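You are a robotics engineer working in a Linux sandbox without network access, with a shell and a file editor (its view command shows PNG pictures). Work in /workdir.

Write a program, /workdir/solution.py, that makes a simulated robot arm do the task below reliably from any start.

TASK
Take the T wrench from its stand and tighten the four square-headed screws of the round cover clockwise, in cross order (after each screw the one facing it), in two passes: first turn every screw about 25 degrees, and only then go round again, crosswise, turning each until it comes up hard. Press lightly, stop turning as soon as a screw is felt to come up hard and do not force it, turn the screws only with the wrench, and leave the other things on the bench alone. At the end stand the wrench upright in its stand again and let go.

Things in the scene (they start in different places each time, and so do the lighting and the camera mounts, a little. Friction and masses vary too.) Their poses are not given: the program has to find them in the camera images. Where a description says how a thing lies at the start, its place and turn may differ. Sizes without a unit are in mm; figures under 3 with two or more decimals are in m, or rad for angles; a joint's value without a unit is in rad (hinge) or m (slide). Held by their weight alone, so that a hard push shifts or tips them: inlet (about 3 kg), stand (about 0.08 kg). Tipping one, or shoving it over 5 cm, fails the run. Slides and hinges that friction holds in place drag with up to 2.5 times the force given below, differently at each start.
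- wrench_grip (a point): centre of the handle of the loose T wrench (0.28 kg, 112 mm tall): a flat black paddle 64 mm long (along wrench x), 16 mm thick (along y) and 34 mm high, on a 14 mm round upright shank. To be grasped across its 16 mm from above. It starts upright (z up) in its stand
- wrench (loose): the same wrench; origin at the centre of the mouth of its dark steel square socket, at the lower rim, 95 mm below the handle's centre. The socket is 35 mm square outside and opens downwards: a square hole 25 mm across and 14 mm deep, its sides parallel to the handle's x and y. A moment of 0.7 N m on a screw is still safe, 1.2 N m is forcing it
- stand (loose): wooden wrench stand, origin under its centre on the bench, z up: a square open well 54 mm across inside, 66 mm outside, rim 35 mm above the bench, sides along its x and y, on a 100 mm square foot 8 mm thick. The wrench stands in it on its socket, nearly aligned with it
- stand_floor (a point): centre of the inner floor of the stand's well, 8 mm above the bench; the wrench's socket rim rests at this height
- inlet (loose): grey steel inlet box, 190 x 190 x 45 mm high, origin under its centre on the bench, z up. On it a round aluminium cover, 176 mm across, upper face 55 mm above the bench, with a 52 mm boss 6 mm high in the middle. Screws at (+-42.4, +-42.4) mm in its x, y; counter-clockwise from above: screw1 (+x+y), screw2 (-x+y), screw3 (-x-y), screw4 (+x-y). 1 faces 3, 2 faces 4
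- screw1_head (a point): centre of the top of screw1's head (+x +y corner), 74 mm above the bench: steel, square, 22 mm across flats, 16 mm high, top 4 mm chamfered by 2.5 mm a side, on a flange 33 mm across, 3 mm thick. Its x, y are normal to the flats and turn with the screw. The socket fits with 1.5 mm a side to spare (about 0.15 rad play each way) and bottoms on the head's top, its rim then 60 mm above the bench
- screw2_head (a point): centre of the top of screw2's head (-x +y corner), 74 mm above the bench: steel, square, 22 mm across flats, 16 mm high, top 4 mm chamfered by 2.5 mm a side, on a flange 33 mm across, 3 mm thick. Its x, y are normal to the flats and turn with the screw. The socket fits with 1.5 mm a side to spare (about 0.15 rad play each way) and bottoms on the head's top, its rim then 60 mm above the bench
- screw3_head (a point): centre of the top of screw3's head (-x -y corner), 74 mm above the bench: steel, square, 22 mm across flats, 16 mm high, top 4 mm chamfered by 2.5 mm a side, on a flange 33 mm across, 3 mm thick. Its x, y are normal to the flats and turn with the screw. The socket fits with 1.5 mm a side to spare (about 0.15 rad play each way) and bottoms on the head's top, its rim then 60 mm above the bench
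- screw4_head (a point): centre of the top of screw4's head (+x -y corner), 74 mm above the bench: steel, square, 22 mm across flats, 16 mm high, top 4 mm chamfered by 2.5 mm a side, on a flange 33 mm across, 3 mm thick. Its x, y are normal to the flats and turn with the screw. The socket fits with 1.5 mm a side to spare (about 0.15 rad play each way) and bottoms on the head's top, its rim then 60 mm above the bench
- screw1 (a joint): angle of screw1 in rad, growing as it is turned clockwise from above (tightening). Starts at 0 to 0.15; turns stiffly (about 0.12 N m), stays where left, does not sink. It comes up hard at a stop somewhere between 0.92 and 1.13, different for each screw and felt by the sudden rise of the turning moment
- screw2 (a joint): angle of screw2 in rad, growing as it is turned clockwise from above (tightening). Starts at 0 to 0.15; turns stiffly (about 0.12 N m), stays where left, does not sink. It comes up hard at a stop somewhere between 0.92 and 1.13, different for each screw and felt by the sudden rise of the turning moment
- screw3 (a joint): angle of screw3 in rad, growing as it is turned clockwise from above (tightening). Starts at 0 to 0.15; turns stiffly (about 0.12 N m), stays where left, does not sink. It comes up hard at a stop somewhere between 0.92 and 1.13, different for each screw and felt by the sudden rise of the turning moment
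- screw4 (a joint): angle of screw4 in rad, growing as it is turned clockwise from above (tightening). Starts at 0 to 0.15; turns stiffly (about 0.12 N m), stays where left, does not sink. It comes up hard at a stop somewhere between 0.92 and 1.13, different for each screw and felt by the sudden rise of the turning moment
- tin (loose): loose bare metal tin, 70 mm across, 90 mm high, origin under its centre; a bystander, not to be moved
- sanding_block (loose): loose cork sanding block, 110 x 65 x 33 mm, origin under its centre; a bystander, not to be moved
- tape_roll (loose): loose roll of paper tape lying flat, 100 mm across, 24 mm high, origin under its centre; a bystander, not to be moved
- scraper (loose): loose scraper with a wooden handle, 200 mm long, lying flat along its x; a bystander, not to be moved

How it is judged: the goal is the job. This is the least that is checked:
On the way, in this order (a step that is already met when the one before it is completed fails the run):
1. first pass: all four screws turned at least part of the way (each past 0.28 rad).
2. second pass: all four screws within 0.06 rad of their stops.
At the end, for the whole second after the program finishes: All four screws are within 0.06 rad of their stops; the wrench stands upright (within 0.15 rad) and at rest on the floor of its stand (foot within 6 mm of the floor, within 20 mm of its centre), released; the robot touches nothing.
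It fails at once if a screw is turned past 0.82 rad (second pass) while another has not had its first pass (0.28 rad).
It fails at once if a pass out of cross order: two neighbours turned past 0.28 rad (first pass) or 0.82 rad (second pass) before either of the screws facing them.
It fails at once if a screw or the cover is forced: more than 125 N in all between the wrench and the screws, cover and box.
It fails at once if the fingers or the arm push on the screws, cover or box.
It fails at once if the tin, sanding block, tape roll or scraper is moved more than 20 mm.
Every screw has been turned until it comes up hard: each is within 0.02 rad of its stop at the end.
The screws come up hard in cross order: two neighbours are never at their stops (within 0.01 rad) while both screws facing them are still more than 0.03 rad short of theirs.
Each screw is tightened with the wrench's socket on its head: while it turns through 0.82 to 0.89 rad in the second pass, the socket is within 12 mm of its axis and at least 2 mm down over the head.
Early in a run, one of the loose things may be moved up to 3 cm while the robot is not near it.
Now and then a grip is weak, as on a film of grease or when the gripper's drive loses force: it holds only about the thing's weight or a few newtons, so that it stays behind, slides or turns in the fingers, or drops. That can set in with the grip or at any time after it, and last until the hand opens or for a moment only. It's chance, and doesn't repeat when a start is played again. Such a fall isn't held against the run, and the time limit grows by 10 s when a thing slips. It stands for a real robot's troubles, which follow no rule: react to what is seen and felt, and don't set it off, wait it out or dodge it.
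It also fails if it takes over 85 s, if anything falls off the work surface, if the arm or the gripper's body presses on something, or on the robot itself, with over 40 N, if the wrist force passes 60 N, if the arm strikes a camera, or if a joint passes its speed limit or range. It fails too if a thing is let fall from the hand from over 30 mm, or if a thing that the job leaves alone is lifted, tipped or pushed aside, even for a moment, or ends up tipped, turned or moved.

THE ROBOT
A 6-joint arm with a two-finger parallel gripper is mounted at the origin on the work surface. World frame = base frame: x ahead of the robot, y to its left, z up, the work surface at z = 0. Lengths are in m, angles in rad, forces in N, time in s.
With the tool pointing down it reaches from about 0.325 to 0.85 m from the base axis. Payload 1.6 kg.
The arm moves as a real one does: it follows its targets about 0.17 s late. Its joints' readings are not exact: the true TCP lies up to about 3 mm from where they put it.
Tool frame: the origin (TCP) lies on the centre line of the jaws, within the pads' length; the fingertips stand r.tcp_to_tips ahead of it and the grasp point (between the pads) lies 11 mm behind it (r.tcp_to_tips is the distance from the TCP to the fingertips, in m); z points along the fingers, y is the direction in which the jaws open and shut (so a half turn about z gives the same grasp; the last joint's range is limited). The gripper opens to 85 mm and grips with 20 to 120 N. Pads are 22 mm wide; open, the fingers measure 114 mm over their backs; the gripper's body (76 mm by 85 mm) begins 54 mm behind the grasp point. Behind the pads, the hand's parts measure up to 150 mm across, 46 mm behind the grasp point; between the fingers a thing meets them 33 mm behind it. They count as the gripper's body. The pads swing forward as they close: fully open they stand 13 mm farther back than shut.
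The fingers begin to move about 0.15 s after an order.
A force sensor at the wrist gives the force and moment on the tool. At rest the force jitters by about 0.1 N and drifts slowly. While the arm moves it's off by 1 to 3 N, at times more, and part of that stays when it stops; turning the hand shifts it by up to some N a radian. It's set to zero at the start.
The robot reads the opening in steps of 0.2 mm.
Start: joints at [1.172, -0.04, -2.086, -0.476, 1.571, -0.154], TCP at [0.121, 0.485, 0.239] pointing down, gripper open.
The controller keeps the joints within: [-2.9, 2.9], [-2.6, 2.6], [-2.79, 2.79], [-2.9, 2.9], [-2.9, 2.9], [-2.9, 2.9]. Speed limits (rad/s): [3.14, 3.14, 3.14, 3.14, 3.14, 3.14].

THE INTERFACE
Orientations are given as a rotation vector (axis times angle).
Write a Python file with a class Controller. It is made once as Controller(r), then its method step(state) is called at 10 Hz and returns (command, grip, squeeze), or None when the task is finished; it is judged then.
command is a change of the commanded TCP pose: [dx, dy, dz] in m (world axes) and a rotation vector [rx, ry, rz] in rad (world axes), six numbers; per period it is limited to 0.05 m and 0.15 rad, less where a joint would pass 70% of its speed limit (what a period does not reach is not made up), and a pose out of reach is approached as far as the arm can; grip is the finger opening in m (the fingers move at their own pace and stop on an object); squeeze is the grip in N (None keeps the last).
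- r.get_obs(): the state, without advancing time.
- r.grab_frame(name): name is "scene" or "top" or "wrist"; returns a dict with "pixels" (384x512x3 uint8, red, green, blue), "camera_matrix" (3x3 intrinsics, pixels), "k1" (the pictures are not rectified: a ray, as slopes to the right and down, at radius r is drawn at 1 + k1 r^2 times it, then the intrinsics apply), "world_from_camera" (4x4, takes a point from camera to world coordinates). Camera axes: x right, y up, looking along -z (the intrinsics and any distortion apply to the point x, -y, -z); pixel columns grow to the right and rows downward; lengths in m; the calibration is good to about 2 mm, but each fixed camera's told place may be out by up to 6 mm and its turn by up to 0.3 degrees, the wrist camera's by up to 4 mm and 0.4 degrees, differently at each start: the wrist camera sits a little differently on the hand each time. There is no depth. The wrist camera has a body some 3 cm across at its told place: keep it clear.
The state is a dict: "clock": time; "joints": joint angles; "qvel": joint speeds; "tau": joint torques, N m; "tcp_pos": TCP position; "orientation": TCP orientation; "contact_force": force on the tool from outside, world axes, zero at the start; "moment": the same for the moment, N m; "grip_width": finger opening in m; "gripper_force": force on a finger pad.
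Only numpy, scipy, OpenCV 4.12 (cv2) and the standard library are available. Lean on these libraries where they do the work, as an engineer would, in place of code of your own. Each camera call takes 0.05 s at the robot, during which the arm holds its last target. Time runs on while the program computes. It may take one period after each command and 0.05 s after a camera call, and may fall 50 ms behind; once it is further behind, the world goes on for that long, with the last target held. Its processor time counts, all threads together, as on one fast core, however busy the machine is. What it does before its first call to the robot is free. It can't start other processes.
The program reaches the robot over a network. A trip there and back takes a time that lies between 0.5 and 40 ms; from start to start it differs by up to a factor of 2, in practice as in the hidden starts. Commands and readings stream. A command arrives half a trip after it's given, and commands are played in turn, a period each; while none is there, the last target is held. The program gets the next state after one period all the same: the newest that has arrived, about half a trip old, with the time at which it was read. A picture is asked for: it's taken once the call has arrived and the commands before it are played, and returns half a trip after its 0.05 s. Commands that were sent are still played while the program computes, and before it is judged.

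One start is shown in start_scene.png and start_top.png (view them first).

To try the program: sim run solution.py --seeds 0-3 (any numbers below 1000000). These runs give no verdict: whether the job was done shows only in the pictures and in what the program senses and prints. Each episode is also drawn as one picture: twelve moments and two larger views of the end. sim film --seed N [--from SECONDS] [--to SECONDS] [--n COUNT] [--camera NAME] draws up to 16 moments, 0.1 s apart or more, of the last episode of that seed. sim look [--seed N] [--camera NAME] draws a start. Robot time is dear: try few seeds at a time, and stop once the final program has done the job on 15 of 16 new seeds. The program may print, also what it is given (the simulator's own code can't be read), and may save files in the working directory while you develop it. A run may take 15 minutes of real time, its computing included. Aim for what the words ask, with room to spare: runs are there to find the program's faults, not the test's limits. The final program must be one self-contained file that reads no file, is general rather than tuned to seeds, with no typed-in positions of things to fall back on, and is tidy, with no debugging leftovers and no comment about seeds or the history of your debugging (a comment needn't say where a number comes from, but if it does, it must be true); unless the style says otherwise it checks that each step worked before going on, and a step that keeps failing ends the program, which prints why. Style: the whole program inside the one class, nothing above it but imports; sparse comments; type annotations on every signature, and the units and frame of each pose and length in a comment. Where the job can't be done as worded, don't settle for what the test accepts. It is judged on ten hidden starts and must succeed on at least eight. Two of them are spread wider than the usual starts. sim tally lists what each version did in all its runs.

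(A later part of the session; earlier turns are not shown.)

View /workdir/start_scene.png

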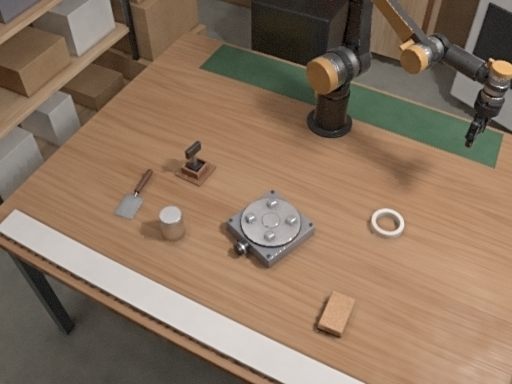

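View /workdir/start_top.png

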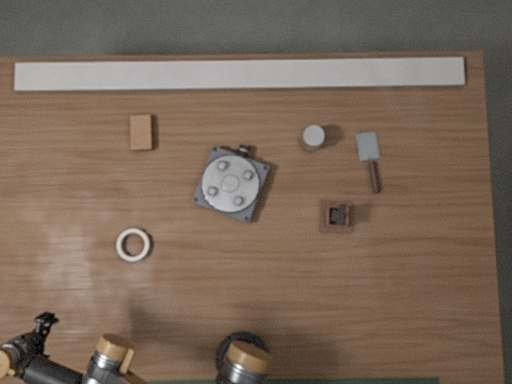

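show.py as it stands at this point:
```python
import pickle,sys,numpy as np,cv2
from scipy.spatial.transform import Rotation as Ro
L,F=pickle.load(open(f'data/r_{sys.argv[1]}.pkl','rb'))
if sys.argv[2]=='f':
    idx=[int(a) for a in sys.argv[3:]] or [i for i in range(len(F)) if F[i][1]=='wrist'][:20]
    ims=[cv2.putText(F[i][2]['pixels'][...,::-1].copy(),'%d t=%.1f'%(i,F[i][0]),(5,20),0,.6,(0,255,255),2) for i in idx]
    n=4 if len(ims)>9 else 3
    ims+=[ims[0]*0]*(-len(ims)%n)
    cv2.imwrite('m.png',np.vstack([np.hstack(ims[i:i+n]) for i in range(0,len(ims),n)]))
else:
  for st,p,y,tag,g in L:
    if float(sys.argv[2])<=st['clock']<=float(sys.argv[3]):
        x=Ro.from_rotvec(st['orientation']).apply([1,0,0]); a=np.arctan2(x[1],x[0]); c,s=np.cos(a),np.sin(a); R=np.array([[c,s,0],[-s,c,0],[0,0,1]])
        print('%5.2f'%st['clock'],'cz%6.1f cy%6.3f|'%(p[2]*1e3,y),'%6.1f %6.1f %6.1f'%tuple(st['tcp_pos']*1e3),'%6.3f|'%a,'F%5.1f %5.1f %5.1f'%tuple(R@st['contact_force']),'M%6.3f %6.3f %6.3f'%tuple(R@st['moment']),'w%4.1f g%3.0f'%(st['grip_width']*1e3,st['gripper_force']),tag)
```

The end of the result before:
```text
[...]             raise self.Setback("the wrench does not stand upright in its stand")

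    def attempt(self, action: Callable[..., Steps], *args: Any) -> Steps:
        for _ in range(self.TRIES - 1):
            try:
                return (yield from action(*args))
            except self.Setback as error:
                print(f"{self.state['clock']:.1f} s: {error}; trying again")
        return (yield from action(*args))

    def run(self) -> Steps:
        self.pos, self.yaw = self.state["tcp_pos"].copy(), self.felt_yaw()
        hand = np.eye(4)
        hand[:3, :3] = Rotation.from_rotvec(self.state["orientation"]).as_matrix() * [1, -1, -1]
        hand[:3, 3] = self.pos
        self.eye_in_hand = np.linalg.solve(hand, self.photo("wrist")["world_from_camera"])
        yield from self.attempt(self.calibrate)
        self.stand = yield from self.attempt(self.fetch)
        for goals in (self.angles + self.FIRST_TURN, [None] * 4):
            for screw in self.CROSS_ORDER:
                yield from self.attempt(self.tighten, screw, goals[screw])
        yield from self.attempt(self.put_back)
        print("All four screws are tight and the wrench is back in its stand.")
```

```bash
cd /workdir; python3 show.py 522d 47.6 51.8 | cut -c1-125
```

```text
47.65 cz 146.2 cy-0.034|  554.1   94.1  145.8  0.121| F -1.3  -0.1  -3.0 M 0.042  0.442  0.009 w15.4 g 60 attempt/tighten/tur
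47.75 cz 146.2 cy-0.094|  554.0   94.2  145.7  0.063| F -1.7   0.1  -2.5 M-0.002  0.468  0.300 w15.4 g 60 attempt/tighten/tur
47.85 cz 146.2 cy-0.154|  554.0   94.2  145.7  0.003| F -1.9  -0.3  -2.3 M 0.004  0.455  0.308 w15.4 g 60 attempt/tighten/tur
47.95 cz 146.2 cy-0.214|  554.0   94.2  145.7 -0.057| F -1.5  -0.6  -2.1 M-0.032  0.439  0.309 w15.4 g 60 attempt/tighten/tur
48.05 cz 146.2 cy-0.274|  554.0   94.2  145.7 -0.117| F -1.2  -0.4  -1.9 M-0.052  0.431  0.322 w15.4 g 60 attempt/tighten/tur
48.15 cz 146.2 cy-0.292|  554.0   94.2  145.7 -0.177| F -1.0  -0.8  -1.3 M-0.082  0.434  0.317 w15.4 g 60 attempt/tighten/tur
48.25 cz 146.2 cy-0.305|  554.0   94.2  145.7 -0.232| F -1.3  -0.3  -1.2 M-0.115  0.418  0.297 w15.4 g 60 attempt/tighten/tur
48.35 cz 146.2 cy-0.318|  554.0   94.2  145.7 -0.269| F -1.2  -0.8  -1.6 M-0.121  0.425  0.295 w15.4 g 60 attempt/tighten/tur
48.45 cz 146.2 cy-0.331|  554.0   94.2  145.7 -0.292| F -1.4  -0.5  -0.9 M-0.139  0.434  0.301 w15.4 g 60 attempt/tighten/tur
48.55 cz 146.2 cy-0.344|  554.0   94.2  145.6 -0.309| F -1.5  -1.0  -0.5 M-0.143  0.418  0.300 w15.4 g 60 attempt/tighten/tur
48.65 cz 146.2 cy-0.357|  554.0   94.2  145.7 -0.323| F -1.2  -0.7  -0.4 M-0.162  0.413  0.295 w15.4 g 60 attempt/tighten/tur
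48.75 cz 146.2 cy-0.370|  554.0   94.2  145.6 -0.337| F -1.1  -0.8   0.1 M-0.229  0.379  0.299 w15.4 g 60 attempt/tighten/tur
48.85 cz 146.2 cy-0.383|  554.0   94.3  145.6 -0.350| F -0.5  -1.5   0.3 M-0.349  0.323  0.298 w15.4 g 61 attempt/tighten/tur
48.95 cz 146.2 cy-0.396|  553.9   94.2  145.6 -0.363| F -0.6  -0.8  -0.1 M-0.349  0.271  0.289 w15.4 g 61 attempt/tighten/tur
49.05 cz 146.2 cy-0.409|  553.9   94.2  145.6 -0.377| F  0.5  -1.0  -1.2 M-0.254  0.093  0.296 w15.4 g 61 attempt/tighten/tur
49.15 cz 146.2 cy-0.422|  553.8   94.2  145.7 -0.390| F  0.9  -0.7  -2.1 M-0.147 -0.078  0.294 w15.4 g 60 attempt/tighten/tur
49.25 cz 146.2 cy-0.435|  553.8   94.2  145.7 -0.403| F  1.3  -0.5  -3.3 M-0.080 -0.186  0.302 w15.4 g 60 attempt/tighten/tur
49.35 cz 146.2 cy-0.448|  553.7   94.2  145.7 -0.416| F  1.2  -0.0  -3.2 M-0.029 -0.238  0.297 w15.4 g 60 attempt/tighten/tur
49.45 cz 146.2 cy-0.461|  553.7   94.2  145.7 -0.429| F  1.9  -0.1  -4.2 M-0.000 -0.291  0.301 w15.4 g 60 attempt/tighten/tur
49.55 cz 146.2 cy-0.474|  553.7   94.2  145.7 -0.442| F  1.3  -0.0  -4.9 M 0.006 -0.326  0.299 w15.4 g 60 attempt/tighten/tur
49.65 cz 146.2 cy-0.487|  553.7   94.2  145.8 -0.455| F  1.5  -0.2  -5.3 M-0.023 -0.292  0.377 w15.4 g 60 attempt/tighten/tur
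49.75 cz 146.2 cy-0.500|  553.7   94.4  145.8 -0.467| F  1.3  -0.2  -5.6 M 0.059 -0.225  0.427 w15.4 g 60 attempt/tighten/tur
49.85 cz 146.2 cy-0.513|  553.5   95.4  145.8 -0.479| F  1.6  -0.2  -5.7 M-0.036 -0.267  0.364 w15.4 g 60 attempt/tighten/tur
49.95 cz 146.2 cy-0.478|  553.5   95.8  145.8 -0.491| F  1.0  -0.2  -5.1 M 0.084 -0.117  0.440 w15.4 g 60 attempt/tighten/tur
50.05 cz 146.2 cy-0.491|  553.4   96.2  145.8 -0.499| F  0.7  -0.0  -5.8 M 0.062 -0.103  0.370 w15.4 g 60 attempt/tighten/tur
50.15 cz 146.2 cy-0.504|  553.4   96.2  145.8 -0.493| F  0.8   0.5  -5.8 M 0.116 -0.095  0.245 w15.4 g 60 attempt/tighten/tur
50.25 cz 146.2 cy-0.517|  553.4   96.1  145.8 -0.491| F  0.4   1.4  -5.8 M 0.342 -0.008  0.224 w15.4 g 60 attempt/tighten/tur
50.35 cz 146.2 cy-0.530|  553.5   96.0  145.8 -0.497| F  0.5   2.2  -6.2 M 0.540  0.072  0.371 w15.4 g 60 attempt/tighten/tur
50.45 cz 146.2 cy-0.495|  553.5   96.0  145.8 -0.509| F -0.3   2.0  -5.9 M 0.694  0.153  0.506 w15.4 g 60 attempt/tighten/tur
50.55 cz 146.2 cy-0.412|  553.4   95.9  145.8 -0.516| F -0.2   3.3  -6.1 M 0.865  0.178  0.543 w15.4 g 61 attempt/tighten/tur
50.65 cz 146.2 cy-0.329|  553.5   95.9  145.9 -0.499| F  0.0   3.6  -6.1 M 0.957  0.194  0.215 w15.4 g 60 attempt/tighten/tur
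50.75 cz 146.2 cy-0.329|  553.5   95.8  146.1 -0.446| F -0.6   2.9  -3.1 M 0.812  0.326  0.032 w15.4 g 60 attempt/tighten/tur
50.85 cz 149.9 cy-0.329|  553.6   95.3  146.2 -0.383| F  0.9   1.5  -3.5 M 0.636 -0.047  0.034 w15.4 g 60 attempt/tighten/sea
50.95 cz 158.0 cy-0.329|  553.6   95.1  146.4 -0.350| F  1.1   2.1  -3.6 M 0.592 -0.104  0.010 w15.4 g 60 attempt/tighten/sea
51.05 cz 166.0 cy-0.329|  553.1   95.1  148.3 -0.336| F  0.3   2.4  -4.1 M 0.732  0.035  0.019 w15.4 g 60 attempt/tighten/sea
51.15 cz 169.7 cy-0.329|  553.4   94.9  154.0 -0.332| F  1.3   1.6  -3.4 M 0.416  0.017  0.018 w15.4 g 60 attempt/tighten/sea
51.25 cz 169.7 cy-0.329|  553.9   93.5  161.3 -0.331| F  0.7   0.0  -3.1 M-0.002 -0.011  0.007 w15.4 g 60 attempt/tighten/sea
51.35 cz 169.7 cy-0.329|  554.1   93.3  166.5 -0.331| F  0.7  -0.3  -2.9 M-0.006 -0.007 -0.005 w15.4 g 60 attempt/tighten/sea
51.45 cz 169.7 cy-0.314|  554.0   93.6  168.6 -0.330| F  0.4  -0.3  -2.8 M-0.001  0.004  0.004 w15.4 g 60 attempt/tighten/sea
51.61 cz 169.7 cy-0.274|  554.0   93.9  169.3 -0.329| F  0.5  -0.5  -3.8 M-0.017  0.029  0.001 w15.4 g 60 attempt/tighten/sea
51.71 cz 169.7 cy-0.214|  556.3   94.2  170.8 -0.317| F  0.1  -0.8  -3.0 M-0.017  0.027  0.002 w15.4 g 60 attempt/tighten/sea
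```

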